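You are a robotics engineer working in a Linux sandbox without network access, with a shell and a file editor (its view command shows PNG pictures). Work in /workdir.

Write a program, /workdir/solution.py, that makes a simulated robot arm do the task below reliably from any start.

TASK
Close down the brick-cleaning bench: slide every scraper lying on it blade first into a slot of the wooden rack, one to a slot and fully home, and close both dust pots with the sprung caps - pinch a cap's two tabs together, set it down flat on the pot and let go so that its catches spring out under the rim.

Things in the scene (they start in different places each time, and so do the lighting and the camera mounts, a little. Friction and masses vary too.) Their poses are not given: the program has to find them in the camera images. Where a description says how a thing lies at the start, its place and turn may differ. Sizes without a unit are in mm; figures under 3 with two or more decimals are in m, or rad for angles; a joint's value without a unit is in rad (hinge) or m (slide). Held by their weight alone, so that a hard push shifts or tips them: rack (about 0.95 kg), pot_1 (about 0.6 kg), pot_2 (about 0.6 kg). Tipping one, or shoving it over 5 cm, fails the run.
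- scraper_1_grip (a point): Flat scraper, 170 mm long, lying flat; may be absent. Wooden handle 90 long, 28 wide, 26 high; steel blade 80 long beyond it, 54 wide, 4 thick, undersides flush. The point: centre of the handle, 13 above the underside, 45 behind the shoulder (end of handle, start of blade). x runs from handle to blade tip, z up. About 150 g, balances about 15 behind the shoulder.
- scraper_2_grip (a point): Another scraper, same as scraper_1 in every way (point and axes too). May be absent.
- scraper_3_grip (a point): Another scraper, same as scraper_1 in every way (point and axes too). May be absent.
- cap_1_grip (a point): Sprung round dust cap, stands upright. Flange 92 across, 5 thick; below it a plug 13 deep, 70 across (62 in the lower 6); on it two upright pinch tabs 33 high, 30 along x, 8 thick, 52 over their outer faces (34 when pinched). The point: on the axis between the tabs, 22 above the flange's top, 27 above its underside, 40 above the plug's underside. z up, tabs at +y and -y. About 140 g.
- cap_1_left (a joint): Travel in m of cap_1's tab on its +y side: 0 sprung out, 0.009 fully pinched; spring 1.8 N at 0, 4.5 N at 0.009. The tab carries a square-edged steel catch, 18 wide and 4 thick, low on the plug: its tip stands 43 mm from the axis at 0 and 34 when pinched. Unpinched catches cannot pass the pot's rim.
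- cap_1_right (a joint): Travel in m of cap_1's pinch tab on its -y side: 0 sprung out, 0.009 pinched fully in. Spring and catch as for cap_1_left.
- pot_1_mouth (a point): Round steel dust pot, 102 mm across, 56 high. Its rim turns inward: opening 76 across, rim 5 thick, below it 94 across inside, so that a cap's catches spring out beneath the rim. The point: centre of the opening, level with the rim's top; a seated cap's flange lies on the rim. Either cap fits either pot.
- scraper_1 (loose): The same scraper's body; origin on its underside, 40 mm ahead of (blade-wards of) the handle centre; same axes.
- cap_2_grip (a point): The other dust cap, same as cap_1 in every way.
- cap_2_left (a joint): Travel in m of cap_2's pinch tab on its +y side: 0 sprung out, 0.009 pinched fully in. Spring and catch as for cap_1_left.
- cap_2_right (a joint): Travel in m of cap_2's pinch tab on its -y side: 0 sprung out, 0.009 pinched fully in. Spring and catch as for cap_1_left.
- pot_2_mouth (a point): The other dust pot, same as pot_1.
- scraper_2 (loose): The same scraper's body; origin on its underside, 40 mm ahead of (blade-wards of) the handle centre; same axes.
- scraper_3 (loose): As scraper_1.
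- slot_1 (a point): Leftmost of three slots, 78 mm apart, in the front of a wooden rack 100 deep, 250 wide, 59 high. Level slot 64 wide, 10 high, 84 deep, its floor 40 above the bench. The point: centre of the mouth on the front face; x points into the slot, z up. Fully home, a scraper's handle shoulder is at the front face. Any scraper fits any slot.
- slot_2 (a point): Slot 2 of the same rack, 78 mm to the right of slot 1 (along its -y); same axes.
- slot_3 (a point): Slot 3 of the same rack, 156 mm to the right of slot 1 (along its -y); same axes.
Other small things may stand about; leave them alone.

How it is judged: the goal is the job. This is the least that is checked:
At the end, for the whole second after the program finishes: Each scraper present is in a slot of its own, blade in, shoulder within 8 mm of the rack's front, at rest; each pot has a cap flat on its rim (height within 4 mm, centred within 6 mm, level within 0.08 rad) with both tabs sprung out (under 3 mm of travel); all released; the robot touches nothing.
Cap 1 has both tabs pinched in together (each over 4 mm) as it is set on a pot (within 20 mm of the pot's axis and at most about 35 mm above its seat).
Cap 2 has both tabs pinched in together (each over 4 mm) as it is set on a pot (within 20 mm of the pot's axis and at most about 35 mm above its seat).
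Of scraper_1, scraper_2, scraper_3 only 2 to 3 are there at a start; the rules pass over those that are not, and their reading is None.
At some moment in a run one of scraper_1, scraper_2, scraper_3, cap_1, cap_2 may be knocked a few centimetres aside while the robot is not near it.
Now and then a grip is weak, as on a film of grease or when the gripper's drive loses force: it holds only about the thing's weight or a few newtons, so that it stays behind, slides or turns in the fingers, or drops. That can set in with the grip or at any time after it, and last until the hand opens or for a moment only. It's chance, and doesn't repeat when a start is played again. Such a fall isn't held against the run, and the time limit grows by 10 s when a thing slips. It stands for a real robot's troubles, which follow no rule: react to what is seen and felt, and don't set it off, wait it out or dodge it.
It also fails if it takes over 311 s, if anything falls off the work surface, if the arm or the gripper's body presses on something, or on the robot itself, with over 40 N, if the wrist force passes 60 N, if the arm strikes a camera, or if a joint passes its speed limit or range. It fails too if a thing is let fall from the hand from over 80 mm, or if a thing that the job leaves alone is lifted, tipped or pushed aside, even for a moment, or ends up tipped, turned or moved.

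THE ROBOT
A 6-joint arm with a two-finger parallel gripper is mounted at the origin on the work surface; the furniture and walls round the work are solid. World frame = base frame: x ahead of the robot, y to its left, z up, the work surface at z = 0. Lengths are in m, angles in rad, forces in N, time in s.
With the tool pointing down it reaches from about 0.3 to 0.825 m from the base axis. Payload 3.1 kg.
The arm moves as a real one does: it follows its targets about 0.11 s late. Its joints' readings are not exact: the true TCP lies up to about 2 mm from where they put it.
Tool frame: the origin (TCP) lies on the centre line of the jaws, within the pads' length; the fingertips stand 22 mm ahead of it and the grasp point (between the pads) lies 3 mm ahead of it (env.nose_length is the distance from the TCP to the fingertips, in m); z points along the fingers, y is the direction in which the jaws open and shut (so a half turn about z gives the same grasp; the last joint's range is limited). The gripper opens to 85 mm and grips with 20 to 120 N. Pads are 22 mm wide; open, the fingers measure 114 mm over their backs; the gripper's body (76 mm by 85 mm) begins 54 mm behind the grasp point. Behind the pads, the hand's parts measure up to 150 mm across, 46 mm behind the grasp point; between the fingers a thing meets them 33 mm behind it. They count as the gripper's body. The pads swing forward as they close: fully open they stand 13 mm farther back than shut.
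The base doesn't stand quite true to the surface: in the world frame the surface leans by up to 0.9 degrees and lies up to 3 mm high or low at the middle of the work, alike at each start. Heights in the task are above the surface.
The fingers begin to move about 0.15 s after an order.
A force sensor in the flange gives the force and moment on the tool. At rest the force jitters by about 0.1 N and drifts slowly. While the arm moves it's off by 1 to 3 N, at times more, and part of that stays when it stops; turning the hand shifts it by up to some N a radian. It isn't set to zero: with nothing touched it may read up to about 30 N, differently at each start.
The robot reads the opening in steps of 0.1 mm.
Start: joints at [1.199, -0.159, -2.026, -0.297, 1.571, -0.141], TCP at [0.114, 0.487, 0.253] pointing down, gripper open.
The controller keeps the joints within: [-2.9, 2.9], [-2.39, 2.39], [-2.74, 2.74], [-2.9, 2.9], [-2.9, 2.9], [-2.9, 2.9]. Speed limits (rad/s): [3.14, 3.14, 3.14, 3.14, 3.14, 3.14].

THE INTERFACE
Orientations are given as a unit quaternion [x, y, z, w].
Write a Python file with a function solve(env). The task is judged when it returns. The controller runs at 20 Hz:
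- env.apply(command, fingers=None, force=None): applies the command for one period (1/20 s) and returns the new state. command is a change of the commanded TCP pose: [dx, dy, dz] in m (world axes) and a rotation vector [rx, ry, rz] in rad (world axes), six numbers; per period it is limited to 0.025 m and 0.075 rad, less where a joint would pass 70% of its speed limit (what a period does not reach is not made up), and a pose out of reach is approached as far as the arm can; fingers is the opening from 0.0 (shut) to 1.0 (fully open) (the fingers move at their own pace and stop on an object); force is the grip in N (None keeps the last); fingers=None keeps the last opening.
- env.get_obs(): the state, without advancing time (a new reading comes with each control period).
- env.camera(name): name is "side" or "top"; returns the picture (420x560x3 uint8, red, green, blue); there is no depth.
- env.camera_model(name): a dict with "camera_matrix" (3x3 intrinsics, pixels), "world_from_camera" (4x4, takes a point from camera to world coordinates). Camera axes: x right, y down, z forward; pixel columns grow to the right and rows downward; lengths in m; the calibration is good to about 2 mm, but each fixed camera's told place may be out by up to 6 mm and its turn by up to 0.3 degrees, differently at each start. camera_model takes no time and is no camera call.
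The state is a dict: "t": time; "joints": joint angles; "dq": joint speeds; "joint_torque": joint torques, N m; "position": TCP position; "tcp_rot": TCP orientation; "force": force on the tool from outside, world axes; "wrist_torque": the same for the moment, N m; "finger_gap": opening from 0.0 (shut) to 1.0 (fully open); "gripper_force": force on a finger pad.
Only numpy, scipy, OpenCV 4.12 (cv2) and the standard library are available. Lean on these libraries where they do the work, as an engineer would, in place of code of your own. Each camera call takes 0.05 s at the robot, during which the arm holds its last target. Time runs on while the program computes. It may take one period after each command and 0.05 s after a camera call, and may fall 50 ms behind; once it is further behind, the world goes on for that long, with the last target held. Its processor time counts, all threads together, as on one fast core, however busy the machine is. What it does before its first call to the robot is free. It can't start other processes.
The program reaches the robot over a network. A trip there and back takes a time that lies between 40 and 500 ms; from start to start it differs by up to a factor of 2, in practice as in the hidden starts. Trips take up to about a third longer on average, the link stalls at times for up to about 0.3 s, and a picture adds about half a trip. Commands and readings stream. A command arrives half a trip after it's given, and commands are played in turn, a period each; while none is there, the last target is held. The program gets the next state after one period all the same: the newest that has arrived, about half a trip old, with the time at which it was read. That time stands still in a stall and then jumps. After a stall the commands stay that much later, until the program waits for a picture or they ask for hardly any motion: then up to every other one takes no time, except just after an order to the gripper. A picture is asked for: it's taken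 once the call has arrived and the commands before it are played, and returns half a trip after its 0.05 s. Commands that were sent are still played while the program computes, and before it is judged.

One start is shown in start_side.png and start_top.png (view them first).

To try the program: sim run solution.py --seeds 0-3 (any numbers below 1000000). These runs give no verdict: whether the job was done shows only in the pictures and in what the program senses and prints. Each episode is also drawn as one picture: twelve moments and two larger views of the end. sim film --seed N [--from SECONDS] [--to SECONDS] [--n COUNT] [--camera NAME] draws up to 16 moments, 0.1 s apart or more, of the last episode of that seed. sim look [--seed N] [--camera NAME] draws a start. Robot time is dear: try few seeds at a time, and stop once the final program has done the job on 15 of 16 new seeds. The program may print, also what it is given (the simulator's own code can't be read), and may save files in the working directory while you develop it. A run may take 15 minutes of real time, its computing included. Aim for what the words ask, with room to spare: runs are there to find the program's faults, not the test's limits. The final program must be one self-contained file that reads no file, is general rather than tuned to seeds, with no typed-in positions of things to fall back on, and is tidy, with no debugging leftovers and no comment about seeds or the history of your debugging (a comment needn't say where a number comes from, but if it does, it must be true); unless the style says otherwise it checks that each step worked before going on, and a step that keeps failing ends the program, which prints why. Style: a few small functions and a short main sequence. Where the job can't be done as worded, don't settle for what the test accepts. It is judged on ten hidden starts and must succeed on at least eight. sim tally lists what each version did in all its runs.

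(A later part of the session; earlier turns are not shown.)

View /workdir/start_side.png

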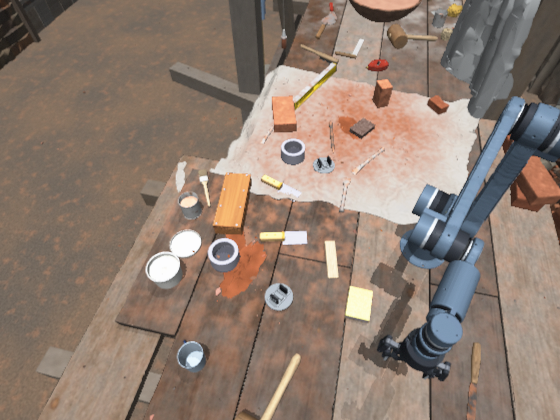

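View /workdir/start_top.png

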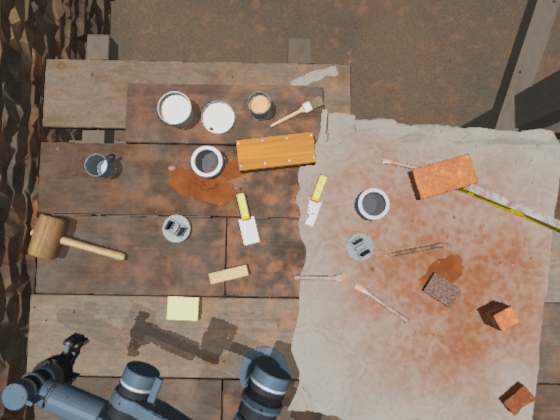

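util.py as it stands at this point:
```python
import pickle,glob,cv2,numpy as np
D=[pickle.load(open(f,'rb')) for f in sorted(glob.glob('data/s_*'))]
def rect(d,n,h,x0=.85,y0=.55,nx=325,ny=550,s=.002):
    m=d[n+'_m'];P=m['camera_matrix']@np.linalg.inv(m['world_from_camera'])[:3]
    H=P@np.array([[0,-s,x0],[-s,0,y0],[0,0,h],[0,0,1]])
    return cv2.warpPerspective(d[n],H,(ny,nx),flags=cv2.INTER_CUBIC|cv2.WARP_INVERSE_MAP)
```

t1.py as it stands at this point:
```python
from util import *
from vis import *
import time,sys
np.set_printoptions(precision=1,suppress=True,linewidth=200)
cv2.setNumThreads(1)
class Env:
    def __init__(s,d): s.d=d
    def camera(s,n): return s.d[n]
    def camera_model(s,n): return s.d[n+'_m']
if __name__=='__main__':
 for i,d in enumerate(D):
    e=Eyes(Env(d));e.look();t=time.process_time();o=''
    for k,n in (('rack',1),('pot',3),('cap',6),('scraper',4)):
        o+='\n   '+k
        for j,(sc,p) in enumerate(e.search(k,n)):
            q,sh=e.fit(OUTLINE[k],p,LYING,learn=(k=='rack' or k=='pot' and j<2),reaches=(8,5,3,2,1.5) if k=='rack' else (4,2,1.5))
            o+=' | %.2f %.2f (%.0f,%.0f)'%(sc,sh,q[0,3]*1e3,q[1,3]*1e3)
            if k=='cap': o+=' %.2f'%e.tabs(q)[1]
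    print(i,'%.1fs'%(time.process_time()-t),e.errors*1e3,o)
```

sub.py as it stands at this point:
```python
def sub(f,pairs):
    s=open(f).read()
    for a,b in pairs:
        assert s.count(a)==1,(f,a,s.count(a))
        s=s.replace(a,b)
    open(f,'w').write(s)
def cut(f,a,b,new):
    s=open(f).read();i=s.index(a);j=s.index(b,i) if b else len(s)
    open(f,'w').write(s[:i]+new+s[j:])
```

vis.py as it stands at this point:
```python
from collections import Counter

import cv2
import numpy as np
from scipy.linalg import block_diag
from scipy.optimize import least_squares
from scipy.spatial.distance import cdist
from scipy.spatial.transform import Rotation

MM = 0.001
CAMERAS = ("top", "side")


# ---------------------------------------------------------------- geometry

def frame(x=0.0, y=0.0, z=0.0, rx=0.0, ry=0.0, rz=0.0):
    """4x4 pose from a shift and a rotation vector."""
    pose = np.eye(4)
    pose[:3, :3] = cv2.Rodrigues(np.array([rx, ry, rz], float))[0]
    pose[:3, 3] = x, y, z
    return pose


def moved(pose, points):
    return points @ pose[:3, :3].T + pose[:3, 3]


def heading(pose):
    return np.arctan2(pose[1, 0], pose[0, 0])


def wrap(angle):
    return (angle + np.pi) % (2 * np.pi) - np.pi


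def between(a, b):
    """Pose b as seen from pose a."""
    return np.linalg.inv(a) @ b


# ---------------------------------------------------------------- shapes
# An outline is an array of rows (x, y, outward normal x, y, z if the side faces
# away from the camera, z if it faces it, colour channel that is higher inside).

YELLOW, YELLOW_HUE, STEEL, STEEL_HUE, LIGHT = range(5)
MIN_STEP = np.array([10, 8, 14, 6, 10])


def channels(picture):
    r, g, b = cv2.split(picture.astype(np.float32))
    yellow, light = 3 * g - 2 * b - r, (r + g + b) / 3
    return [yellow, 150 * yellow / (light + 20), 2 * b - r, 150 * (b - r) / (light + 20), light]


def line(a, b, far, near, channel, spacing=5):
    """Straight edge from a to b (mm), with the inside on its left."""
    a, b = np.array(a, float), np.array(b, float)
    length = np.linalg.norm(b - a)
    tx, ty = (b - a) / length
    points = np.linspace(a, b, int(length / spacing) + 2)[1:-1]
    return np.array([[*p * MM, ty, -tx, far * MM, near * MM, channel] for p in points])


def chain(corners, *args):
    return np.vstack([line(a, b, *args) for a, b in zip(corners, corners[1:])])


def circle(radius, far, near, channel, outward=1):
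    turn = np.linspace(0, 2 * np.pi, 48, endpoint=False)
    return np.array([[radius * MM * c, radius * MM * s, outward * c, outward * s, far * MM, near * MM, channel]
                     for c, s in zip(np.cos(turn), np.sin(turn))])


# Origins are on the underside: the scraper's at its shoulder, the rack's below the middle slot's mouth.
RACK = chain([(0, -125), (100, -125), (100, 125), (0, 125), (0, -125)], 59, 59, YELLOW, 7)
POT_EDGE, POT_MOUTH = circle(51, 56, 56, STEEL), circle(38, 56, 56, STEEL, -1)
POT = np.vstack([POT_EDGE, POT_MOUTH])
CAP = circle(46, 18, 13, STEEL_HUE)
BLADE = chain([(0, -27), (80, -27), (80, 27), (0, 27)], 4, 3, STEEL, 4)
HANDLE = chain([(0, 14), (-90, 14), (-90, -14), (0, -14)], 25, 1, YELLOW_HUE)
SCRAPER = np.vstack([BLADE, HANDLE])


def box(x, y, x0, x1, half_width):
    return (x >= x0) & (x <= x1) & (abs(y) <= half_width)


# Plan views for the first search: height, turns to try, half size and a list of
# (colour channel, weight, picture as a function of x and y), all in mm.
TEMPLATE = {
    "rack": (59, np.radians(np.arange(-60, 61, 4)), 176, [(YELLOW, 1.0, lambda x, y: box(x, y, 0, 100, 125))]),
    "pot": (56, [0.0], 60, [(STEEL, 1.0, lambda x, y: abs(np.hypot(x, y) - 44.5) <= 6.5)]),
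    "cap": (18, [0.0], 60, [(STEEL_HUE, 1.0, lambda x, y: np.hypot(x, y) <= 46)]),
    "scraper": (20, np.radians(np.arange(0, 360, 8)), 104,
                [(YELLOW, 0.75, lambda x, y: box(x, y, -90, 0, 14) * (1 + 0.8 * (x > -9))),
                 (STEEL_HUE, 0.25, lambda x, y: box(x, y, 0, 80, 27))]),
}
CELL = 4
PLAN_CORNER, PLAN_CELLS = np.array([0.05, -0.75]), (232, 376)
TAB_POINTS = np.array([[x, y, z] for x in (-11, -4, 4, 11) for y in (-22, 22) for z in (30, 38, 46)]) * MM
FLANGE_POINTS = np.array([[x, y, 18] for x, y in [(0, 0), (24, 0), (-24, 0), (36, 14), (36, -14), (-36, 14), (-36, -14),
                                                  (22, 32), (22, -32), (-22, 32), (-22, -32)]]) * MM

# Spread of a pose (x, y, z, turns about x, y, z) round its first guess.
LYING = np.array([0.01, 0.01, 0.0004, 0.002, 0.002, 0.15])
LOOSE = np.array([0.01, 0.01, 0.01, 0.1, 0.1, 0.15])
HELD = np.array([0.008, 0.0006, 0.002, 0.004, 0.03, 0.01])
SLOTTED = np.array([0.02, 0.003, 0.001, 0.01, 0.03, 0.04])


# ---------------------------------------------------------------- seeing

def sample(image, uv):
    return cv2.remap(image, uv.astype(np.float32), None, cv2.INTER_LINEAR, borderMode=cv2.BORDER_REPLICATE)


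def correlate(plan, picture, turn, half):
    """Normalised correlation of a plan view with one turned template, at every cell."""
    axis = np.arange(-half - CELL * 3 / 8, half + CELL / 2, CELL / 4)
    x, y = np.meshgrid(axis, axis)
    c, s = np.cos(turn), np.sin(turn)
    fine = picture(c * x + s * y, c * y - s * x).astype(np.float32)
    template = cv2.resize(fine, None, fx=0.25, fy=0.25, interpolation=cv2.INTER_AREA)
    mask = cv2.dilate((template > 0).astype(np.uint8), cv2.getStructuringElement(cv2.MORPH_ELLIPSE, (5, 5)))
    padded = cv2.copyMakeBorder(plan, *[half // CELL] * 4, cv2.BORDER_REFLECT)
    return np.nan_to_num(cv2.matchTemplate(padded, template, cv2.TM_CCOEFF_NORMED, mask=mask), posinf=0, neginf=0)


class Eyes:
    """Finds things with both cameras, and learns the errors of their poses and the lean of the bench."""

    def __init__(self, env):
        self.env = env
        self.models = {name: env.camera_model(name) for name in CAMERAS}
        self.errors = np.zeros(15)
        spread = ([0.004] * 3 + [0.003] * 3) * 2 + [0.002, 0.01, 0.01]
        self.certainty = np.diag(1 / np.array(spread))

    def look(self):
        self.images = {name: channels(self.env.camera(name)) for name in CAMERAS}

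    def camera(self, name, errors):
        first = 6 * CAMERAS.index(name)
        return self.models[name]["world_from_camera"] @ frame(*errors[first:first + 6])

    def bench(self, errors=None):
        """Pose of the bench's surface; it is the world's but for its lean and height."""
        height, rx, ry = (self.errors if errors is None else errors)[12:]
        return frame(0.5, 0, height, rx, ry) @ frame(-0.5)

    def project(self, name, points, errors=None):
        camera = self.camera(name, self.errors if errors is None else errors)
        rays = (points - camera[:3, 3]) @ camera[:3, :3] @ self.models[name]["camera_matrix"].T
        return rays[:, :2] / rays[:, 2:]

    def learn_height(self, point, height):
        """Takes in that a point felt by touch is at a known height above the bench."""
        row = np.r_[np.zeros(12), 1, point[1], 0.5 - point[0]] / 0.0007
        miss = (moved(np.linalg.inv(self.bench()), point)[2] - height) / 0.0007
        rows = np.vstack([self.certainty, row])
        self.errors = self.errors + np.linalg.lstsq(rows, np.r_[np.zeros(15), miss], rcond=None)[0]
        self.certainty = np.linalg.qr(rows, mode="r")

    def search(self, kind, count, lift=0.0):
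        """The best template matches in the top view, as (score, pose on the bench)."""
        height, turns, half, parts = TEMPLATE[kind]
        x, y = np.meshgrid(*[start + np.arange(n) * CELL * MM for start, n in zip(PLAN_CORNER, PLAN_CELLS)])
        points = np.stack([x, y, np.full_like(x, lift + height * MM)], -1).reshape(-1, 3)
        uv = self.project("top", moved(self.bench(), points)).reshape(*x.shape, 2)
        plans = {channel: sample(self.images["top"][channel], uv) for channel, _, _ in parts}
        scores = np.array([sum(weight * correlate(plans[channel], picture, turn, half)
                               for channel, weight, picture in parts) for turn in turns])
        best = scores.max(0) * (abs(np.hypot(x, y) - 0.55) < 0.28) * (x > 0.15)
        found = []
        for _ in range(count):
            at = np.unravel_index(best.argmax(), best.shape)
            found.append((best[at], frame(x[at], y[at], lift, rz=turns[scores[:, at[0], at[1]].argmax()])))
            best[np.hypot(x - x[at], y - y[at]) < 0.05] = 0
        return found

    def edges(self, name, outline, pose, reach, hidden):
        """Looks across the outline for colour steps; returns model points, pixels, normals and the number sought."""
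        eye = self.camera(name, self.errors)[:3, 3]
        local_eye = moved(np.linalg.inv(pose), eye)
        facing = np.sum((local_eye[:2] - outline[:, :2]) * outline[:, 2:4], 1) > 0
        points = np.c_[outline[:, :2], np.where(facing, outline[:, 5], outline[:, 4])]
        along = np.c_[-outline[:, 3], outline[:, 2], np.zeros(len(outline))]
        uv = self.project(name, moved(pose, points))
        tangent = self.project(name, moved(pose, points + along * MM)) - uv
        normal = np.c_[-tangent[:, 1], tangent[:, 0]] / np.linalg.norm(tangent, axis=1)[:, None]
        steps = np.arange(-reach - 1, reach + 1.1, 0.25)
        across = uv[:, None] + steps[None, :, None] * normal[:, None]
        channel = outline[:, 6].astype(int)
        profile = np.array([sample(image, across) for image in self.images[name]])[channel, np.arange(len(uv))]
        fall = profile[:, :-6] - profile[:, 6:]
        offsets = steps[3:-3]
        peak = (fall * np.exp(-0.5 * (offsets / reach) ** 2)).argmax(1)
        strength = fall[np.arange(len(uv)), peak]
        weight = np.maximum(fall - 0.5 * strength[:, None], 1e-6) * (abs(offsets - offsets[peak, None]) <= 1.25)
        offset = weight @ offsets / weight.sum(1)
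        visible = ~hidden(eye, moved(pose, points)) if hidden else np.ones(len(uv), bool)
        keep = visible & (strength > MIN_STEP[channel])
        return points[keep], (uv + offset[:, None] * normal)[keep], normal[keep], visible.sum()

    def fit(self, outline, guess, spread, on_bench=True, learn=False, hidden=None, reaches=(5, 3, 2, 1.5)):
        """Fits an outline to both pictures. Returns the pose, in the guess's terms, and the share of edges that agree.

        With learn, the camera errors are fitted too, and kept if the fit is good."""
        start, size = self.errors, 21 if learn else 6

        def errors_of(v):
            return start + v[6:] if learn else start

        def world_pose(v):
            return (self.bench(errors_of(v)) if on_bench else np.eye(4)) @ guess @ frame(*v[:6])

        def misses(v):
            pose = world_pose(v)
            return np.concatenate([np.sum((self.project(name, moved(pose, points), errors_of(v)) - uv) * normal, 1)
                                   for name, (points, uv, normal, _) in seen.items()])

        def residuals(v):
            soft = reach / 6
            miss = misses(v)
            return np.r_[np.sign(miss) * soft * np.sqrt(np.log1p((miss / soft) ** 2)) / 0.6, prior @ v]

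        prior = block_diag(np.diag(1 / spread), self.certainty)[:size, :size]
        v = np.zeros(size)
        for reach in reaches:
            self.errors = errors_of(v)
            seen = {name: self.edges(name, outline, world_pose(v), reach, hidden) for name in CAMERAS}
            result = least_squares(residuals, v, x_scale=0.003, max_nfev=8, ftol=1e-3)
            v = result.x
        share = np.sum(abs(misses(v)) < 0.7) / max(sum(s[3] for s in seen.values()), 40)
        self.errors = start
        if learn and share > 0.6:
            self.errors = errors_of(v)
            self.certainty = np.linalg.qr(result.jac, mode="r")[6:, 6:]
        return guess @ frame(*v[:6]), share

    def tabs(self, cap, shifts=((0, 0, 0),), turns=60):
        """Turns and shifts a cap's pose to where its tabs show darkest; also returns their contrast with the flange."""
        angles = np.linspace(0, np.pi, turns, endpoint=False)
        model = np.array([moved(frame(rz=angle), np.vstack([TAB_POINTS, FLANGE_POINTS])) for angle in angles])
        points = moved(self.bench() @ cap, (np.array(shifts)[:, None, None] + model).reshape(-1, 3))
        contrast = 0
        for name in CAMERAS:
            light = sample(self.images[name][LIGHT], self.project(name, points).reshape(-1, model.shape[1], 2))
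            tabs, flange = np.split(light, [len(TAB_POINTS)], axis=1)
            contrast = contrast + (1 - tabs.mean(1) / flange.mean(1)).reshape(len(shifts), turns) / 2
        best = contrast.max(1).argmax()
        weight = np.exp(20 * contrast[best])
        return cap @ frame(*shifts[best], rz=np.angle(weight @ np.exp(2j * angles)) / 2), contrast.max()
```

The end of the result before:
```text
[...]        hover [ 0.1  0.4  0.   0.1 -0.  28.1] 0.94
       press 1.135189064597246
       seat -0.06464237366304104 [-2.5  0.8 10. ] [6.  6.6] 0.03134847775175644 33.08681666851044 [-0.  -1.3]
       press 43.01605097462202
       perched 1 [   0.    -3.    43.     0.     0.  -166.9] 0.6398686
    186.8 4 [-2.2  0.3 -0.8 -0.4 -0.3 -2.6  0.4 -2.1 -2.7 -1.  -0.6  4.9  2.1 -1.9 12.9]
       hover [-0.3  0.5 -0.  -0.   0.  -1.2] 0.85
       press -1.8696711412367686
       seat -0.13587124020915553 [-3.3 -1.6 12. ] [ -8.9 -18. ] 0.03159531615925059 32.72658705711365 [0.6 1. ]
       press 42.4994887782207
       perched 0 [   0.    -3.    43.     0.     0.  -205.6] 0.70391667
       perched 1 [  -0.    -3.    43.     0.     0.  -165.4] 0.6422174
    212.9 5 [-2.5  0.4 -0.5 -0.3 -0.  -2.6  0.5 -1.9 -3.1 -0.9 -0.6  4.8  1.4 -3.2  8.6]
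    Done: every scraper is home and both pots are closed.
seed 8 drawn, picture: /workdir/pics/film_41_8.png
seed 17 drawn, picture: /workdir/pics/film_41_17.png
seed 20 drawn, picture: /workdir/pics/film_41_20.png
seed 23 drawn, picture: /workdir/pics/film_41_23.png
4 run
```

```bash
cd /workdir; awk '/^seed 8:/,/^    116/' r.txt | grep -v 'cap\|seat'; echo;  awk '/^seed 20:/,/^    106/' r.txt | grep -v 'cap\|seat'; awk '/^seed 23:/,/^    97/' r.txt | grep -v 'cap\|seat'; ls data/L_* | awk -F_ '{a[$2]=a[$2]" "substr($3,1,3)} END{for(k in a)print k,a[k]}'
```

View /workdir/pics/film_41_8.png

View /workdir/pics/film_41_20.png

```text
seed 8: ran (174.06 s, 24.54 s of it while the program computed)
  peaks (forces smoothed over 0.04 s; joint_speed as a share of its limit): {'wrist_N': 11.49, 'joint_speed': 0.51}
  printed:
       scr [ 483.5  -66.4    0.     0.     0.2 3097.5] 0.91 0.94
       scr [ 433.3 -260.4   -0.1   -0.2   -0.2  958.5] 0.86 0.81
       scr [ 483.8  -66.5    0.1    0.     0.3 3097.3] 0.91 0.96
       scr [ 433.7 -260.7    0.    -0.2   -0.2  960.8] 0.87 0.86
    13.5 0 [ 2.1 -0.1 -4.1  0.4  2.1 -0.4 -0.3  1.1 -2.6 -1.2 -1.4  1.2  1.2 -2.9  8.3]
       hover [ -0.2   0.8   0.    0.2   0.  -31.8] 0.9733333333333334
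       grip 0.02604145199063232 89.84711408615112 [-22.7  -1.9  -5.1]
       held [-0.9  4.5  0.4 -0.2 -1.  -0.8] 0.61 89.28175806999207
       scr [ 433.9 -257.     0.    -0.2   -0.2  961.4] 0.88 0.85
    31.2 0 [ 0.4 -0.1 -4.   0.4  0.8 -0.4 -0.7  2.9 -3.7 -2.1 -1.8  1.5  1.1 -1.2  8.1]
       hover [ 0.   0.1 -0.  -0.1  0.1 -2.3] 1.0
       grip 0.026164871194379394 88.87753486633301 [21.9  0.3 -3.4]
       held [-0.  -0.9  0.2 -0.5  2.6  0.4] 0.88 88.57744574546814
       held [-0.3  1.  -0.1 -0.3 12.2 -0.5] 1.00 88.53321433067322
       held [  2.5  -0.1   1.3  -0.2 -13.4  -0.3] 0.86 88.53096127510071
       gauge -0.19966489226711653
       held [ 0.3 -0.2  0.3 -0.4 -3.1 -3.6] 0.90 88.48215222358704
       slid 0.07 False [-69.8   0.1  43.    0.3  -0.4   1.3] [-0.  -0.   0.   0.   0.  -0.2] 0.97 88.48193764686584
       slid 0.045 False [-45.2   0.2  42.9  -0.3  -0.2   0.5] [-0.2 -0.1  0.   0.   0.   0.6] 0.98 88.48330736160278
       slid 0.02 False [-20.1   0.3  42.9   0.2  -0.3  -1.1] [-0.4  0.   0.   0.   0.   2.4] 0.98 88.48222374916077
       slid -0.003 False [ 2.1  0.4 42.7  0.3  0.5  1.2] [ 0.1 -0.3  0.   0.   0.  -0. ] 0.99 88.47261428833008
       slot 1 [ -0.2  -2.3  40.2  -2.1 -73.3  14.4] 0.975609756097561
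       scr [ 433.6 -256.1    0.    -0.2   -0.2  961.5] 0.85 0.85
    61.6 1 [-0.2  0.1 -3.3  0.2  0.5 -0.7 -1.1  3.1 -2.  -2.4 -1.4  1.1  1.3  0.6  8.9]
       hover [-0.1 -0.7  0.1 -0.1 -0.  13.7] 0.8384615384615385
       grip 0.026288290398126465 89.57102179527283 [21.2  0.3 -3.4]
       held [ 0.4 -0.8  2.5 -0.  -8.  -6.7] 0.98 89.39996480941772
       held [  1.7  -0.3   1.4   0.  -22.7  -3.1] 0.86 89.17510271072388
       gauge -0.1652363573407395
       held [  6.5   0.1   0.6   0.1 -20.7   1.8] 0.82 89.12489891052246
       slid 0.07 False [-69.6   0.6  42.7  -1.6  -2.3  -2.4] [ 0.3 -0.1  0.   0.   0.   2.9] 0.93 89.11523580551147
       slid 0.045 False [-44.9   0.   43.   -1.2  -2.4   2.2] [-0.1 -0.   0.   0.   0.  -1.5] 0.93 89.11272168159485
       slid 0.02 False [-19.6  -0.   43.   -0.8  -2.6   3.5] [-0.4  0.   0.   0.   0.  -3. ] 0.92 89.11418437957764
       slid -0.003 False [ 3.   0.1 43.1 -0.9 -2.7 -0.1] [ 0.  -0.1  0.   0.   0.   0.6] 0.91 89.11739945411682
       slot 1 [ -0.1  -2.   40.1  -2.6 -78.2  14.6] 0.9512195121951219
       slot -1 [ -4.1   0.   39.6  -2.5 -90.4   9.1] 0.5609756097560976
    90.5 1 [-0.7  0.2 -2.9  0.1 -0.  -0.3 -1.   2.9 -2.4 -3.3 -1.4  1.8  1.3  1.5  8.8]
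       hover [  0.8  -0.3   0.    0.1   0.  191.7] 0.9387755102040817
       press 2.0227277602609393
       grip 0.031225058548009374 31.880727410316467 [ -1.4   2.6 -26.2]
       press 43.52855182122053
       slot 1 [  0.   -2.   40.1  -2.4 -76.9  13.5] 0.9512195121951219
       slot -1 [ -4.1   0.1  39.6  -2.4 -91.3   6.6] 0.5609756097560976
       perched 0 [  0.    3.   43.    0.    0.  134.4] 0.63357866
    116.2 2 [-0.7  0.2 -2.3  0.1 -0.  -0.2 -1.2  3.6 -3.1 -2.7 -1.3  1.6  2.  -1.1 12.7]

seed 20: ran (167.46 s, 24.01 s of it while the program computed)
  peaks (forces smoothed over 0.04 s; joint_speed as a share of its limit): {'wrist_N': 15.84, 'joint_speed': 0.45}
  printed:
       scr [ 361.9  293.6   -0.1   -0.2    0.1 1567.4] 0.89 0.99
       scr [ 490.3 -173.1    0.1   -0.2   -0.1 -117.4] 0.85 0.80
       scr [ 362.1  293.    -0.    -0.1    0.  1567.2] 0.88 0.98
       scr [ 490.5 -172.7    0.1   -0.2   -0.2 -128.1] 0.86 0.78
    11.4 0 [-0.3 -2.  -1.9  1.1  0.3 -0.2  3.  -0.3 -0.3  0.4  1.5  0.9  0.9  1.2  3. ]
       hover [ 0.1 -2.8  0.1 -0.  -0.1 48.1] 0.8679245283018868
       grip 0.026164871194379394 89.62010979652405 [22.7 -2.2 -6.1]
       held [  0.4  -6.8   1.1   0.  -25.   -1. ] 0.83 89.13456201553345
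       held [-2.6 -3.5 -0.1 -0.1  3.6 -1.8] 0.82 89.12557482719421
       held [-0.7  0.1  0.  -0.4 12.9  2.5] 0.90 89.11826133728027
       gauge -1.2989965460153685
       held [ 0.5  0.1 -0.2 -0.4 16.6  2.6] 0.94 89.12556409835815
       slid 0.07 False [-70.   -0.8  42.   -0.3  -6.3  10.7] [ 0.7  0.2  0.   0.   0.  -9.1] 0.91 89.12511706352234
       slid 0.045 False [-44.8   0.8  41.9  -0.2  -0.   -3. ] [-0.4 -0.3  0.   0.   0.   2.7] 0.93 89.11055088043213
       slid 0.02 False [-20.    0.7  42.9   0.2   0.1  -4.9] [-0.2 -0.3  0.   0.   0.   5. ] 0.91 89.11078333854675
       slid -0.003 False [ 2.3  0.4 42.7  0.8  0.6  1.6] [ 0.3  0.1  0.   0.   0.  -1.4] 0.88 89.11341190338135
       slot 1 [  0.6   0.4  40.2   2.1 -80.8   9.4] 0.9390243902439024
       scr [ 359.9  299.1   -0.     0.     0.2 1567.7] 0.86 0.98
    50.2 1 [-3.6 -0.6 -1.2  0.2 -2.1 -0.2  3.6  2.6 -1.1 -1.6  1.7  1.1  1.1  5.   3. ]
       hover [  0.6  -0.5  -0.   -0.    0.  -14.9] 0.9885057471264368
       grip 0.02604145199063232 91.60473346710205 [22.4  0.9 -4.4]
       held [ 0.3  0.4  0.2 -0.3 28.1 -9.7] 1.00 91.00817441940308
       held [ 0.2 -0.1  1.  -0.3 49.6  1.4] 0.84 90.91147184371948
       gauge 3.119625342680711
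       held [3.6 0.1 2.4 0.1 9.3 6.2] 0.70 90.93926310539246
       slid 0.07 False [-70.8   0.8  42.9   0.8  -1.3  -3.5] [ 0.9 -0.3  0.   0.   0.   4.9] 0.84 90.93850135803223
       slid 0.045 False [-44.9   0.2  43.    0.9  -1.3   1.9] [-0.3  0.2  0.   0.   0.  -0.3] 0.75 90.94107270240784
       slid 0.02 False [-19.7  -1.3  43.1   0.5  -1.1   5.5] [-0.4  1.3  0.   0.   0.  -4. ] 0.71 90.94024300575256
       slid -0.003 False [ 2.9  0.9 43.   0.1 -1.   0. ] [-0.1 -0.8  0.   0.   0.   1.4] 0.69 90.93828678131104
       slot 1 [  0.7   0.4  40.2   2.6 -80.4   3.8] 0.9634146341463414
       slot -1 [  -0.3   -0.2   39.8   -1.6 -104.1  -23.9] 0.6097560975609756
    82.2 1 [-3.9 -0.9 -0.   0.3 -1.9  0.9  3.9  2.1 -1.1 -2.   1.3  1.5  1.   4.   3.2]
       hover [  1.8  -0.5   0.    0.    0.1 -13.7] 0.75
       press 3.5822861117770013
       grip 0.031471896955503516 32.108527421951294 [ -2.5  -2.2 -24.5]
       press 43.73982618433976
       slot 1 [  0.7   0.5  40.2   2.3 -81.6   2.4] 0.9634146341463414
       slot -1 [ -0.7   0.2  39.7  -1.7 -93.4 -26.5] 0.6097560975609756
       perched 0 [  -0.    12.    43.     0.     0.  1569.3] 0.49109688
    106.7 2 [-3.7 -0.9  0.6  0.4 -2.   1.   3.2  2.9 -1.5 -1.1  1.8  1.   2.3  1.1 11.4]
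seed 23: ran (216.33 s, 16.92 s of it while the program computed)
  peaks (forces smoothed over 0.04 s; joint_speed as a share of its limit): {'wrist_N': 14.15, 'joint_speed': 0.44}
  printed:
       scr [ 492.9   -1.1   -0.1    0.1    0.3 2395.1] 0.91 0.99
       scr [480.  210.   -0.1  -0.   -0.1 -27.9] 0.86 0.96
       scr [ 442.3 -275.1   -0.1   -0.1   -0.   347.6] 0.86 0.81
       scr [ 493.2   -1.    -0.     0.1    0.3 2395. ] 0.91 0.99
       scr [ 442.6 -274.9   -0.    -0.1   -0.1  347.8] 0.86 0.81
       scr [480.2 210.1  -0.   -0.1  -0.1 -27.4] 0.85 0.95
    11.3 0 [-0.   0.5 -1.4 -0.1  0.4 -3.  -0.4 -2.1 -2.   0.6  0.   3.6  1.2 -2.5  9.6]
       hover [ 0.2  0.3 -0.1 -0.1  0.1 -1. ] 0.8936170212765957
       grip 0.025918032786885245 90.98908066749573 [22.2 -0.7 -6.2]
       held [ 1.2 -3.1 -0.2 -0.3  8.4  1.1] 0.97 50.93200922012329
       held [ 0.9  0.2 -0.6 -0.2 19.7 -4.1] 0.98 50.91176211833954
       held [-0.3 -0.  -0.3 -0.2 29.9  0.6] 0.92 50.90913534164429
    Setback at 30 s: the blade did not feel the top of the rack.
       scr [ 493.4    2.1   -0.     0.1    0.3 2395.6] 0.90 0.99
       scr [ 442.7 -271.6   -0.    -0.1   -0.1  347.4] 0.87 0.80
       scr [479.8 210.9  -0.   -0.1  -0.  -37.8] 0.82 0.99
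    39.6 0 [-2.   0.3 -0.9 -0.2 -0.4 -3.  -0.5 -1.6 -2.4 -0.7 -0.4  3.7  1.6 -0.8 11.5]
       hover [ 0.   0.3 -0.1 -0.1  0.1  1.3] 0.9578947368421052
       grip 0.02604145199063232 91.7518937587738 [21.4  0.4 -4. ]
    Setback at 49 s: the grip is weak.
       scr [ 493.4    2.1   -0.     0.1    0.3 2394.4] 0.90 0.99
       scr [ 442.7 -271.6   -0.1   -0.1   -0.1  347.5] 0.87 0.80
       scr [480.7 211.   -0.1  -0.1   0.  -50.4] 0.83 0.97
    56.0 0 [-2.   0.3 -0.9 -0.2 -0.4 -3.  -0.5 -1.6 -2.4 -0.7 -0.4  3.7  1.6 -0.8 11.5]
       hover [-0.1  0.3 -0.1 -0.1  0.1  0.6] 0.9157894736842105
       grip 0.02604145199063232 91.4569902420044 [21.7  0.1 -3.8]
    Setback at 65 s: the jaws are 0 mm apart.
       scr [ 493.4    2.1   -0.     0.1    0.3 2395.2] 0.90 0.99
       scr [ 442.7 -271.6   -0.    -0.1   -0.1  346.9] 0.86 0.80
       scr [479.8 210.2  -0.   -0.1  -0.1 -62.9] 0.85 0.95
    67.5 0 [-2.   0.3 -0.9 -0.2 -0.4 -3.  -0.5 -1.6 -2.4 -0.7 -0.4  3.7  1.6 -0.8 11.5]
       hover [ 0.1  0.1 -0.1 -0.1  0.1  3.2] 0.968421052631579
       grip 0.02604145199063232 92.22391247749329 [21.9 -0.8 -4.2]
       held [ 1.4  0.   0.1 -0.3  1.1  1.6] 0.95 91.58096194267273
       held [ 0.1 -0.1 -0.4 -0.2 16.7 -2. ] 0.94 91.57143831253052
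       gauge -0.03381508816083928
       held [-0.  -0.  -0.6 -0.3 12.2 -0.2] 1.00 91.59804224967957
       slid 0.07 False [-70.3  -0.1  43.1   0.1  -1.6   0.3] [ 0.   0.   0.   0.   0.  -0.8] 0.93 91.59770250320435
       slid 0.045 False [-45.   -0.1  43.   -0.4  -1.6  -1.1] [-0.1 -0.1  0.   0.   0.   0.5] 0.91 91.59729480743408
       slid 0.02 False [-20.2  -0.2  43.   -0.3  -1.6  -0.6] [-0.  0.  0.  0.  0. -0.] 0.92 91.59685492515564
       slid -0.003 False [ 1.6  0.1 42.5  0.6 -0.2  0.8] [ 0.6  0.2  0.   0.   0.  -1. ] 0.93 91.62130236625671
       slot 0 [  1.3   1.   40.1   1.5 -79.6  -2.6] 0.8658536585365854
       scr [ 493.4    2.2   -0.     0.1    0.3 2394.1] 0.90 0.99
       scr [ 442.7 -271.4   -0.1   -0.1   -0.1  348. ] 0.87 0.81
    97.2 1 [-2.3  0.2 -0.5 -0.2 -0.4 -2.9 -0.3 -1.9 -2.6 -0.9 -0.5  3.8  1.7 -1.3 11.6]
1799222109340  000 013 019 023 031 035 039 041 044 049 052 053 055 058 061 065 070 072 077 080 082 084 086 090 096 116 123 141 146 151 155 160 165 170
1799222109382  000 011 016 021 023 026 039 044 056 060 067 072 076 080 084 087 089 091 093 097 103 107 111 116 121 123 124 127 131 135 139 143 149 153 155 157 159 163 168 186 192 212
1799222109355  000 012 018 022 027 030 035 039 041 042 045 049 056 060 065 070 075 076 078 081 084 090 095 100 105 109 111 113 115 119 124 145 150 171
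1799222109374  000 011 017 021 024 029 035 039 042 043 046 050 055 059 063 068 072 074 076 078 082 087 106 113 133 138 143 148 153 158 163
```

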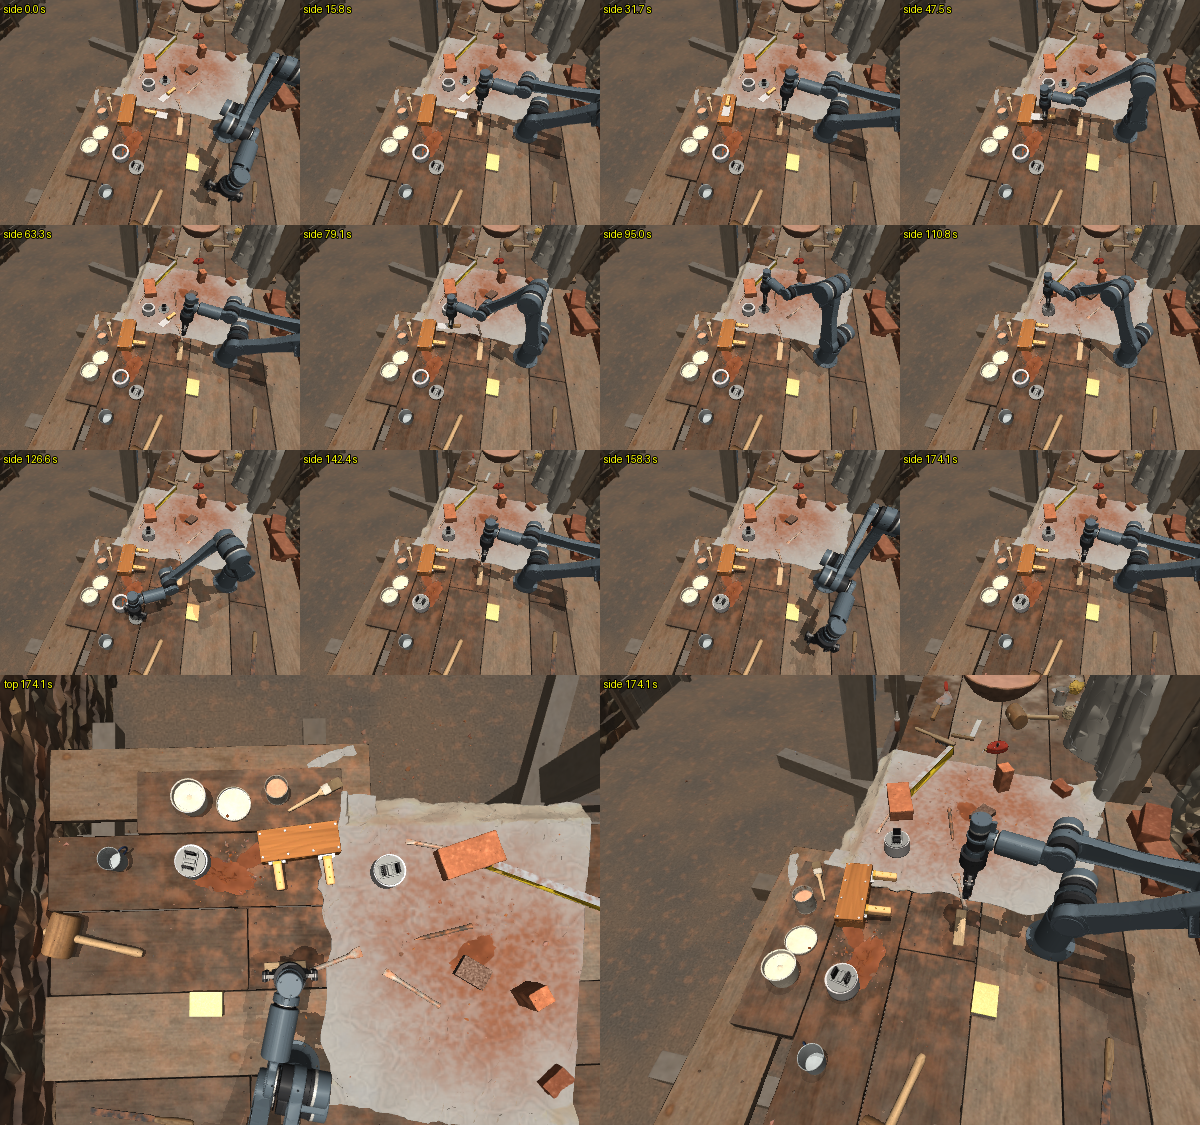

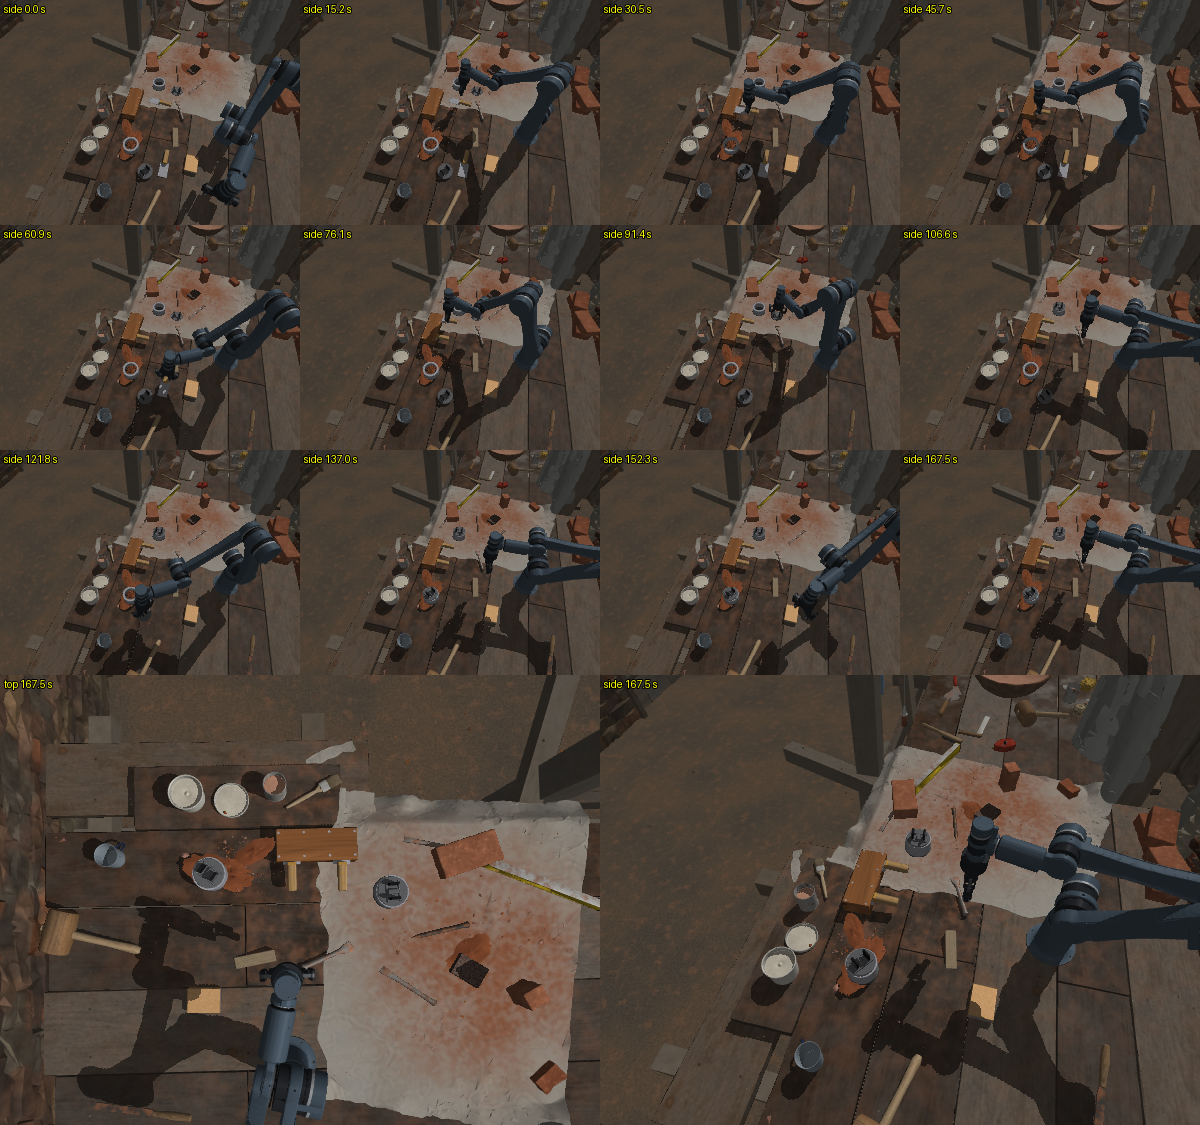

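```bash
cd /workdir; cat vis.py arm.py job.py dbg.py > lib.py; cat > off.py <<'E'
from lib import *
import pickle,glob
class Env:
    nose_length=.022
    def __init__(s,f): s.p,s.m,s.err,s.st,s.side=pickle.load(open(f,'rb'))
    def camera(s,n): return s.p[n]
    def camera_model(s,n): return s.m[n]
    def get_obs(s): return s.st
def load(f):
    env=Env(f);j=Job(env);j.eyes.errors=env.err;j.arm.sidestep=env.side;j.eyes.look();j.env=env;return j
def draw(j,outline,W,hidden=None,r=26,k=10,ch=None):
    o=[]
    for n in CAMERAS:
        e=j.eyes;c=e.project(n,W[None,:3,3])[0].astype(int)
        im=j.env.p[n][...,::-1] if ch is None else cv2.cvtColor(np.clip(e.images[n][ch]*1.5+30,0,255).astype('u1'),8)
        im=cv2.resize(im[c[1]-r:c[1]+r,c[0]-r:c[0]+r],None,fx=k,fy=k,interpolation=cv2.INTER_NEAREST)
        p,uv,nn,_=e.edges(n,outline,W,1.5,hidden)
        for a,b in zip(e.project(n,moved(W,p)),uv):
            for q,col in ((a,(255,0,0)),(b,(0,0,255))): cv2.circle(im,tuple(((q-c+r+.5)*k).astype(int)),2,col,-1)
        o.append(im)
    return np.hstack(o)
E
cat > t2.py <<'E'
from off import *
rows=[]
for f in ('340_090','374_082'):
    j=load('data/L_1799222109%s.pkl'%f);e=j.eyes
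    j.rack=e.fit(RACK,e.search('rack',1)[0][1],LYING)[0]
    p,s=e.fit(HANDLE,j.slot(-1)@drooping(0),SLOTTED);print(six(between(j.slot(-1),p)),s)
    W=e.bench()@p
    rows.append(np.hstack([draw(j,HANDLE,W,r=32,k=7),draw(j,HANDLE,W,ch=YELLOW_HUE,r=32,k=7)]))
r=[]
for f in ('340_077','374_072'):
    j=load('data/L_1799222109%s.pkl'%f);e=j.eyes
    g=j.arm.pose()@frame(.022,0,-.004);p,s=e.fit(SCRAPER,g,HELD,False,hidden=j.arm.hides);print(six(between(g,p)),s)
    r.append(draw(j,SCRAPER,p,j.arm.hides,r=32,k=7))
cv2.imwrite('a.png',np.vstack(rows+[np.hstack(r)]))
E
python3 t2.py
```

View /workdir/a.png

```text
[ -3.7  -0.   39.6  -2.  -78.    3. ] 0.5487804878048781
[ -0.6  -0.2  39.7  -1.7 -92.  -25.7] 0.5975609756097561
[  8.4  -0.    1.4   0.1 -14.4   0.6] 0.8064516129032258
[-1.7  0.1  0.6 -0.  26.1  3.7] 0.8333333333333334
```

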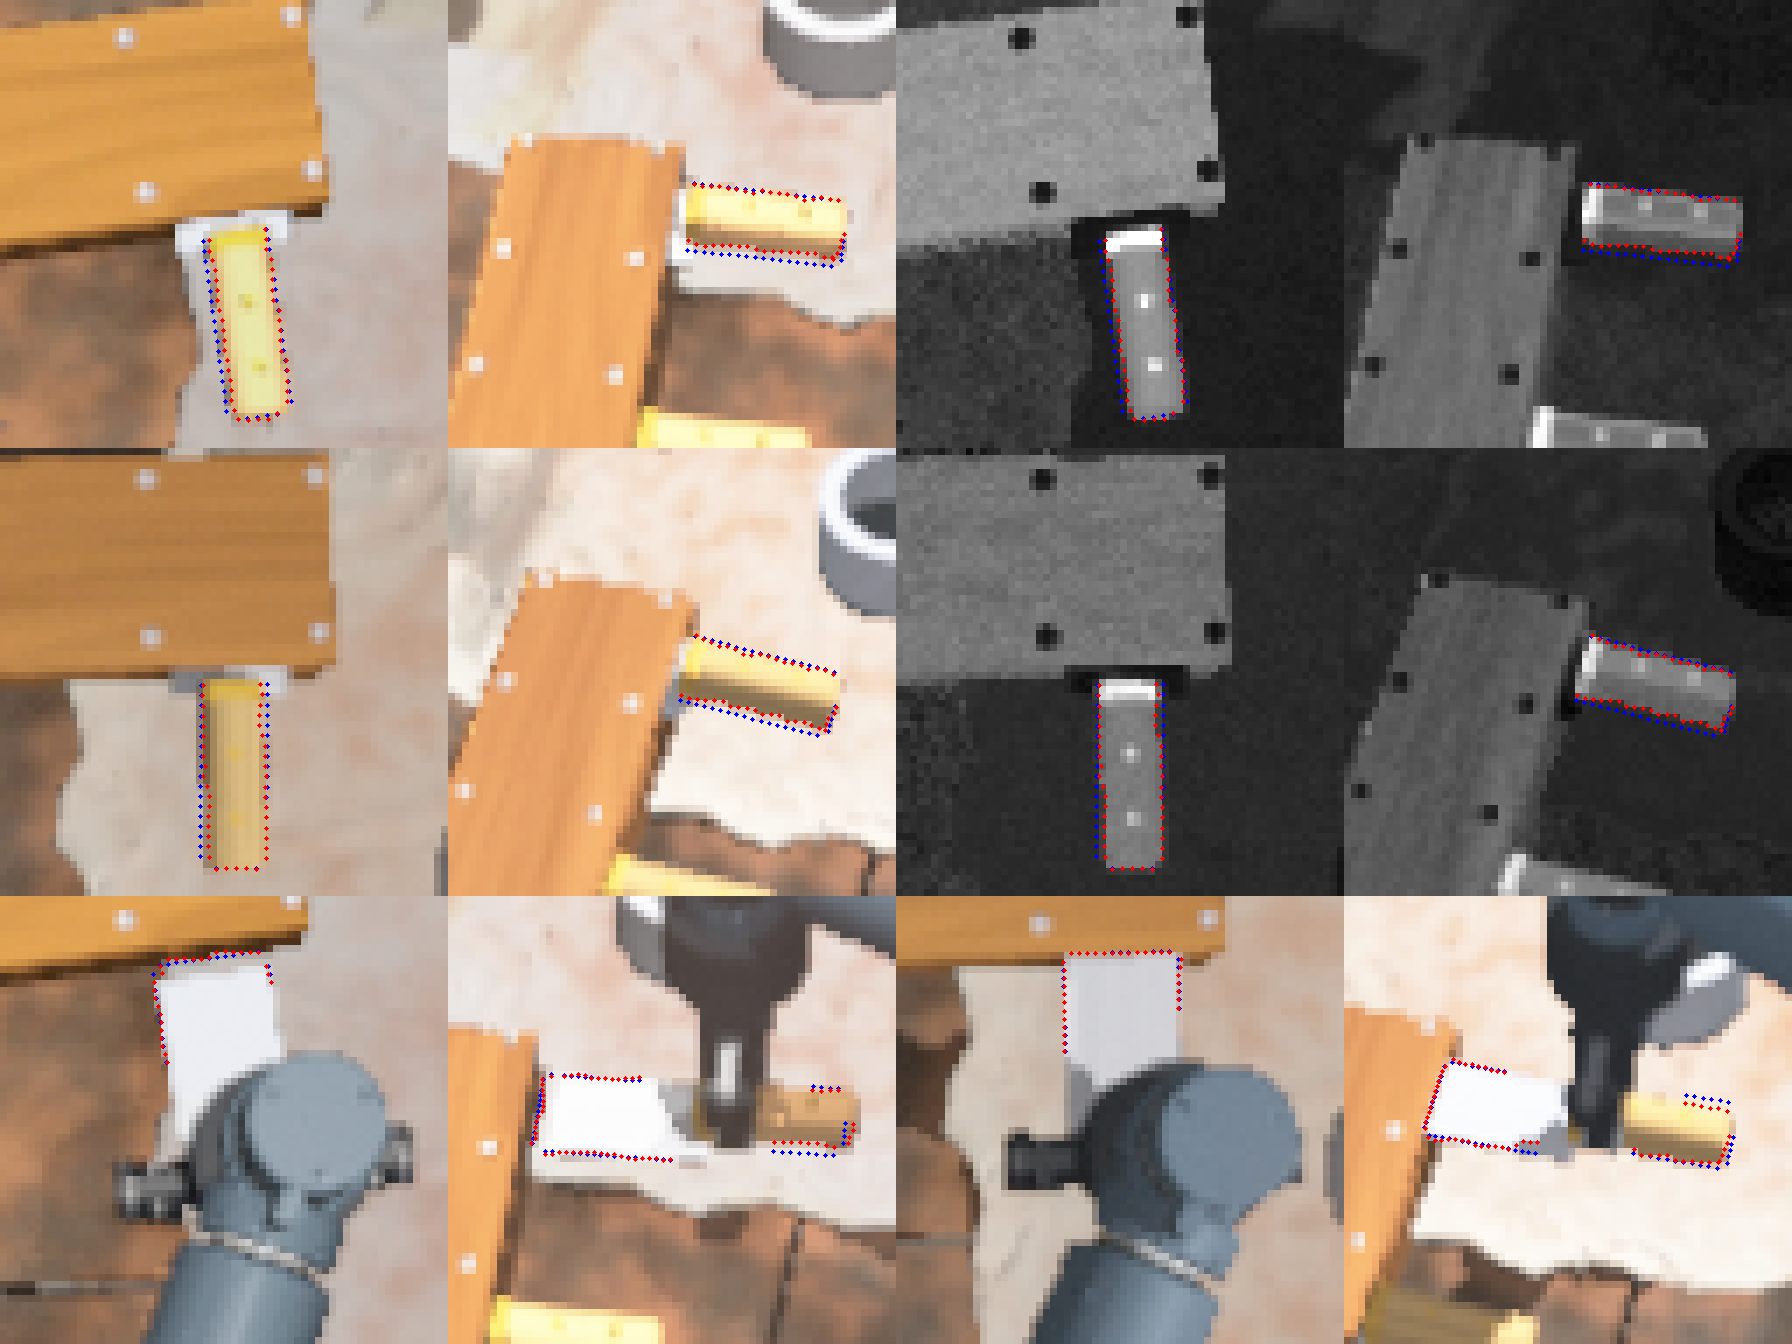

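```bash
cd /workdir; cat > t3.py <<'E'
from off import *
import lib
from util import D
from t1 import Env as E1
cv2.setNumThreads(1)
J=[]
for f in ('340_090','374_082','355_119','382_163'):
    j=load('data/L_1799222109%s.pkl'%f);e=j.eyes
    j.rack=e.fit(RACK,e.search('rack',1)[0][1],LYING)[0];J.append(j)
for w,far,near,ch in ((14,25,1,1),(13,24,3,1),(12.5,24,4,1),(12,24,5,1),(13,24,6,1),(13,25,12,0),(12,25,18,0)):
    H=chain([(0,w),(-90,w),(-90,-w),(0,-w)],far,near,ch);o=''
    for j in J:
        for n in (-1,0,1):
            p,s=j.eyes.fit(H,j.slot(n)@drooping(0),SLOTTED);o+=' %.2f(%.1f)'%(s,between(j.slot(n),p)[0,3]*1e3)
        o+=' |'
    print(w,far,near,ch,o)
j=load('data/L_1799222109374_106.pkl');e=j.eyes
j0=load('data/L_1799222109374_082.pkl');j0.eyes.errors=e.errors
pot=j0.eyes.fit(POT,j0.eyes.search('pot',1)[0][1],LYING)[0];print(six(pot),e.fit(POT_EDGE,pot,LYING)[1],six(e.fit(POT_EDGE,pot,LYING)[0]))
pot=at_height(frame(*pot[:3,3]),CAP_SEAT)
for y in range(-15,16,3): print(y,[round(float(e.tabs(pot,[(x*1e-3,y*1e-3,0)])[1]),2) for x in range(-15,16,3)])
# lean
for mode in range(4):
  R=[]
  for d in D:
    e=Eyes(E1(d));e.look()
    if 'g' not in d: d['g']={k:e.search(k,n) for k,n in (('rack',1),('pot',2),('cap',2),('scraper',2))}
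    g=d['g'];r=e.fit(RACK,g['rack'][0][1],LYING,learn=True,reaches=(8,5,3,2,1.5))[0]
    for s,p in g['pot']: e.fit(POT,p,LYING,learn=True)
    if mode&1:
      for s,p in g['cap']: e.fit(CAP,p,LYING,learn=True)
    if mode&2:
      for s,p in g['scraper']: e.fit(BLADE,e.fit(SCRAPER,p,LYING)[0],LYING,learn=True)
    e.learn_height(moved(e.bench(np.r_[np.zeros(12),.0013,-.0035,.009])@r,np.array([.05,0,.059])),.059);R.append(e.errors[12:]*1e3)
  R=np.array(R);print(mode,R.mean(0),R.std(0),R.min(0),R.max(0))
E
OMP_NUM_THREADS=1 python3 t3.py
```

```text
14 25 1 1  0.55(-3.7) 0.04(-3.1) 0.95(-0.2) | 0.60(-0.6) 0.06(-9.1) 0.96(0.7) | 0.99(0.5) 0.95(-0.0) 0.93(-0.3) | 0.96(-0.3) 0.94(0.0) 0.77(1.4) |
13 24 3 1  0.90(-4.0) 0.00(0.5) 0.94(-0.2) | 0.98(-0.9) 0.06(-9.2) 0.89(0.5) | 0.98(0.5) 0.93(-0.1) 0.99(-0.4) | 0.91(-0.4) 1.00(-0.1) 1.00(0.7) |
12.5 24 4 1  1.00(-4.1) 0.01(-0.0) 0.79(-0.3) | 0.98(-0.8) 0.06(-9.1) 0.78(0.1) | 0.88(0.3) 0.79(-0.2) 0.98(-0.6) | 0.76(-0.6) 0.95(-0.2) 1.00(0.5) |
12 24 5 1  1.00(-4.0) 0.04(-1.9) 0.64(-0.3) | 0.99(-1.0) 0.05(-9.2) 0.62(0.2) | 0.70(-0.0) 0.74(-0.8) 0.85(-0.8) | 0.60(-0.5) 0.71(-0.3) 0.99(0.6) |
13 24 6 1  1.00(-4.1) 0.00(0.5) 0.90(-0.3) | 0.99(-0.7) 0.05(-9.2) 0.77(0.2) | 0.99(0.5) 0.88(0.1) 0.99(-0.4) | 0.84(-0.3) 0.98(-0.0) 1.00(0.6) |
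13 25 12 0  0.78(-4.0) 0.00(0.0) 0.78(0.5) | 0.87(-0.5) 0.00(0.7) 0.78(0.9) | 0.84(1.4) 0.87(1.6) 0.87(1.2) | 0.93(1.6) 0.98(1.7) 0.98(1.9) |
12 25 18 0  0.99(-4.7) 0.00(0.0) 0.95(-0.1) | 0.78(-1.3) 0.00(0.0) 0.55(0.8) | 0.69(0.9) 0.71(0.8) 0.76(0.7) | 0.60(0.7) 0.69(1.2) 0.76(1.3) |
[ 526.9 -325.5   -0.    -0.1   -0.    85.4] 0.84375 [ 526.4 -324.7   -0.    -0.2   -0.1   86.1]
-15 [0.04, 0.02, 0.04, 0.09, 0.18, 0.27, 0.28, 0.16, 0.06, 0.03, 0.03]
-12 [0.05, 0.06, 0.07, 0.13, 0.22, 0.34, 0.33, 0.18, 0.09, 0.06, 0.06]
-9 [0.08, 0.08, 0.08, 0.16, 0.26, 0.38, 0.36, 0.2, 0.11, 0.07, 0.07]
-6 [0.09, 0.11, 0.1, 0.17, 0.3, 0.41, 0.36, 0.2, 0.12, 0.07, 0.07]
-3 [0.1, 0.12, 0.12, 0.17, 0.33, 0.44, 0.35, 0.19, 0.11, 0.06, 0.08]
0 [0.12, 0.15, 0.14, 0.17, 0.35, 0.46, 0.34, 0.19, 0.09, 0.06, 0.1]
3 [0.15, 0.16, 0.15, 0.17, 0.37, 0.49, 0.36, 0.2, 0.12, 0.09, 0.11]
6 [0.16, 0.17, 0.15, 0.18, 0.39, 0.49, 0.36, 0.22, 0.14, 0.11, 0.14]
9 [0.16, 0.16, 0.17, 0.19, 0.41, 0.48, 0.36, 0.23, 0.15, 0.13, 0.14]
12 [0.16, 0.15, 0.13, 0.2, 0.44, 0.48, 0.37, 0.23, 0.17, 0.12, 0.14]
15 [0.15, 0.12, 0.09, 0.2, 0.43, 0.46, 0.36, 0.24, 0.17, 0.14, 0.14]
0 [ 0.9 -1.1  9.1] [0.4 2.5 2.5] [-0.  -7.1  3.4] [ 2.   3.6 14.3]
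1 [ 1.3 -0.2 11.3] [0.4 1.8 2.1] [ 0.7 -4.2  7.3] [ 2.5  3.5 16.3]
2 [ 1.2 -1.4 10.5] [0.4 2.6 2.5] [ 0.4 -9.   3.8] [ 2.1  3.1 14.7]
3 [ 1.4 -0.6 11.7] [0.4 2.2 2.2] [ 0.7 -6.3  6.7] [ 2.5  3.2 16.3]
```

```bash
cd /workdir; python3 - <<'E'
from sub import *
sub('vis.py',[("chain([(0, 14), (-90, 14), (-90, -14), (0, -14)], 25, 1, YELLOW_HUE)","chain([(0, 13), (-90, 13), (-90, -13), (0, -13)], 24, 4, YELLOW_HUE)"),
("best = contrast.max(1).argmax()","best = (contrast.max(1) - 6 * np.linalg.norm(shifts, axis=1)).argmax()")])
E
cat vis.py arm.py job.py dbg.py > lib.py; cat > t4.py <<'E'
from off import *
from util import D
from t1 import Env as E1
cv2.setNumThreads(1)
o=[];T=[];F=[]
for d in D:
    e=Eyes(E1(d));e.look()
    r=e.fit(RACK,e.search('rack',1)[0][1],LYING,learn=True,reaches=(8,5,3,2,1.5))[0]
    for s,p in e.search('pot',2): p=e.fit(POT,p,LYING,learn=True)[0];o.append(e.fit(POT_MOUTH,p,LYING)[1])
    j=Job.__new__(Job);j.eyes=e;k=[]
    for score,g in e.search('scraper',8):
        if score>.55 and all(cdist(spine(g,0),spine(x,0)).min(1).mean()>.025 for x in k):
            p,s=j.resting_pose(SCRAPER,g);(T if score+s>1.3 else F).append(round(float(score+s),2))
            if score+s>1.3:k.append(p)
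            if score+s>1.3 and abs(p[2,3])>.002: print('propped',six(p))
print(np.sort(o)[:6]*100,sorted(T)[:8],sorted(F)[-8:])
for a,b in (('340_000','340_141'),('374_000','374_133'),('355_000','355_171'),('382_000','382_212')):
    j=load('data/L_1799222109%s.pkl'%a);k=load('data/L_1799222109%s.pkl'%b);j.eyes.errors=k.eyes.errors
    print([k.eyes.fit(POT_MOUTH,j.eyes.fit(POT,p,LYING)[0],LYING)[1] for s,p in j.eyes.search('pot',2)])
E
OMP_NUM_THREADS=1 python3 t4.py
```

```text
[89.6 90.6 92.7 93.8 93.8 94.8] [1.49, 1.58, 1.6, 1.64, 1.66, 1.68, 1.68, 1.69] [0.98, 0.99, 1.0, 1.0, 1.0, 1.0, 1.01, 1.05]
[np.float64(0.5), np.float64(0.4583333333333333)]
[np.float64(0.3854166666666667), np.float64(0.4166666666666667)]
[np.float64(0.6041666666666666), np.float64(0.46875)]
[np.float64(0.4479166666666667), np.float64(0.3854166666666667)]
```

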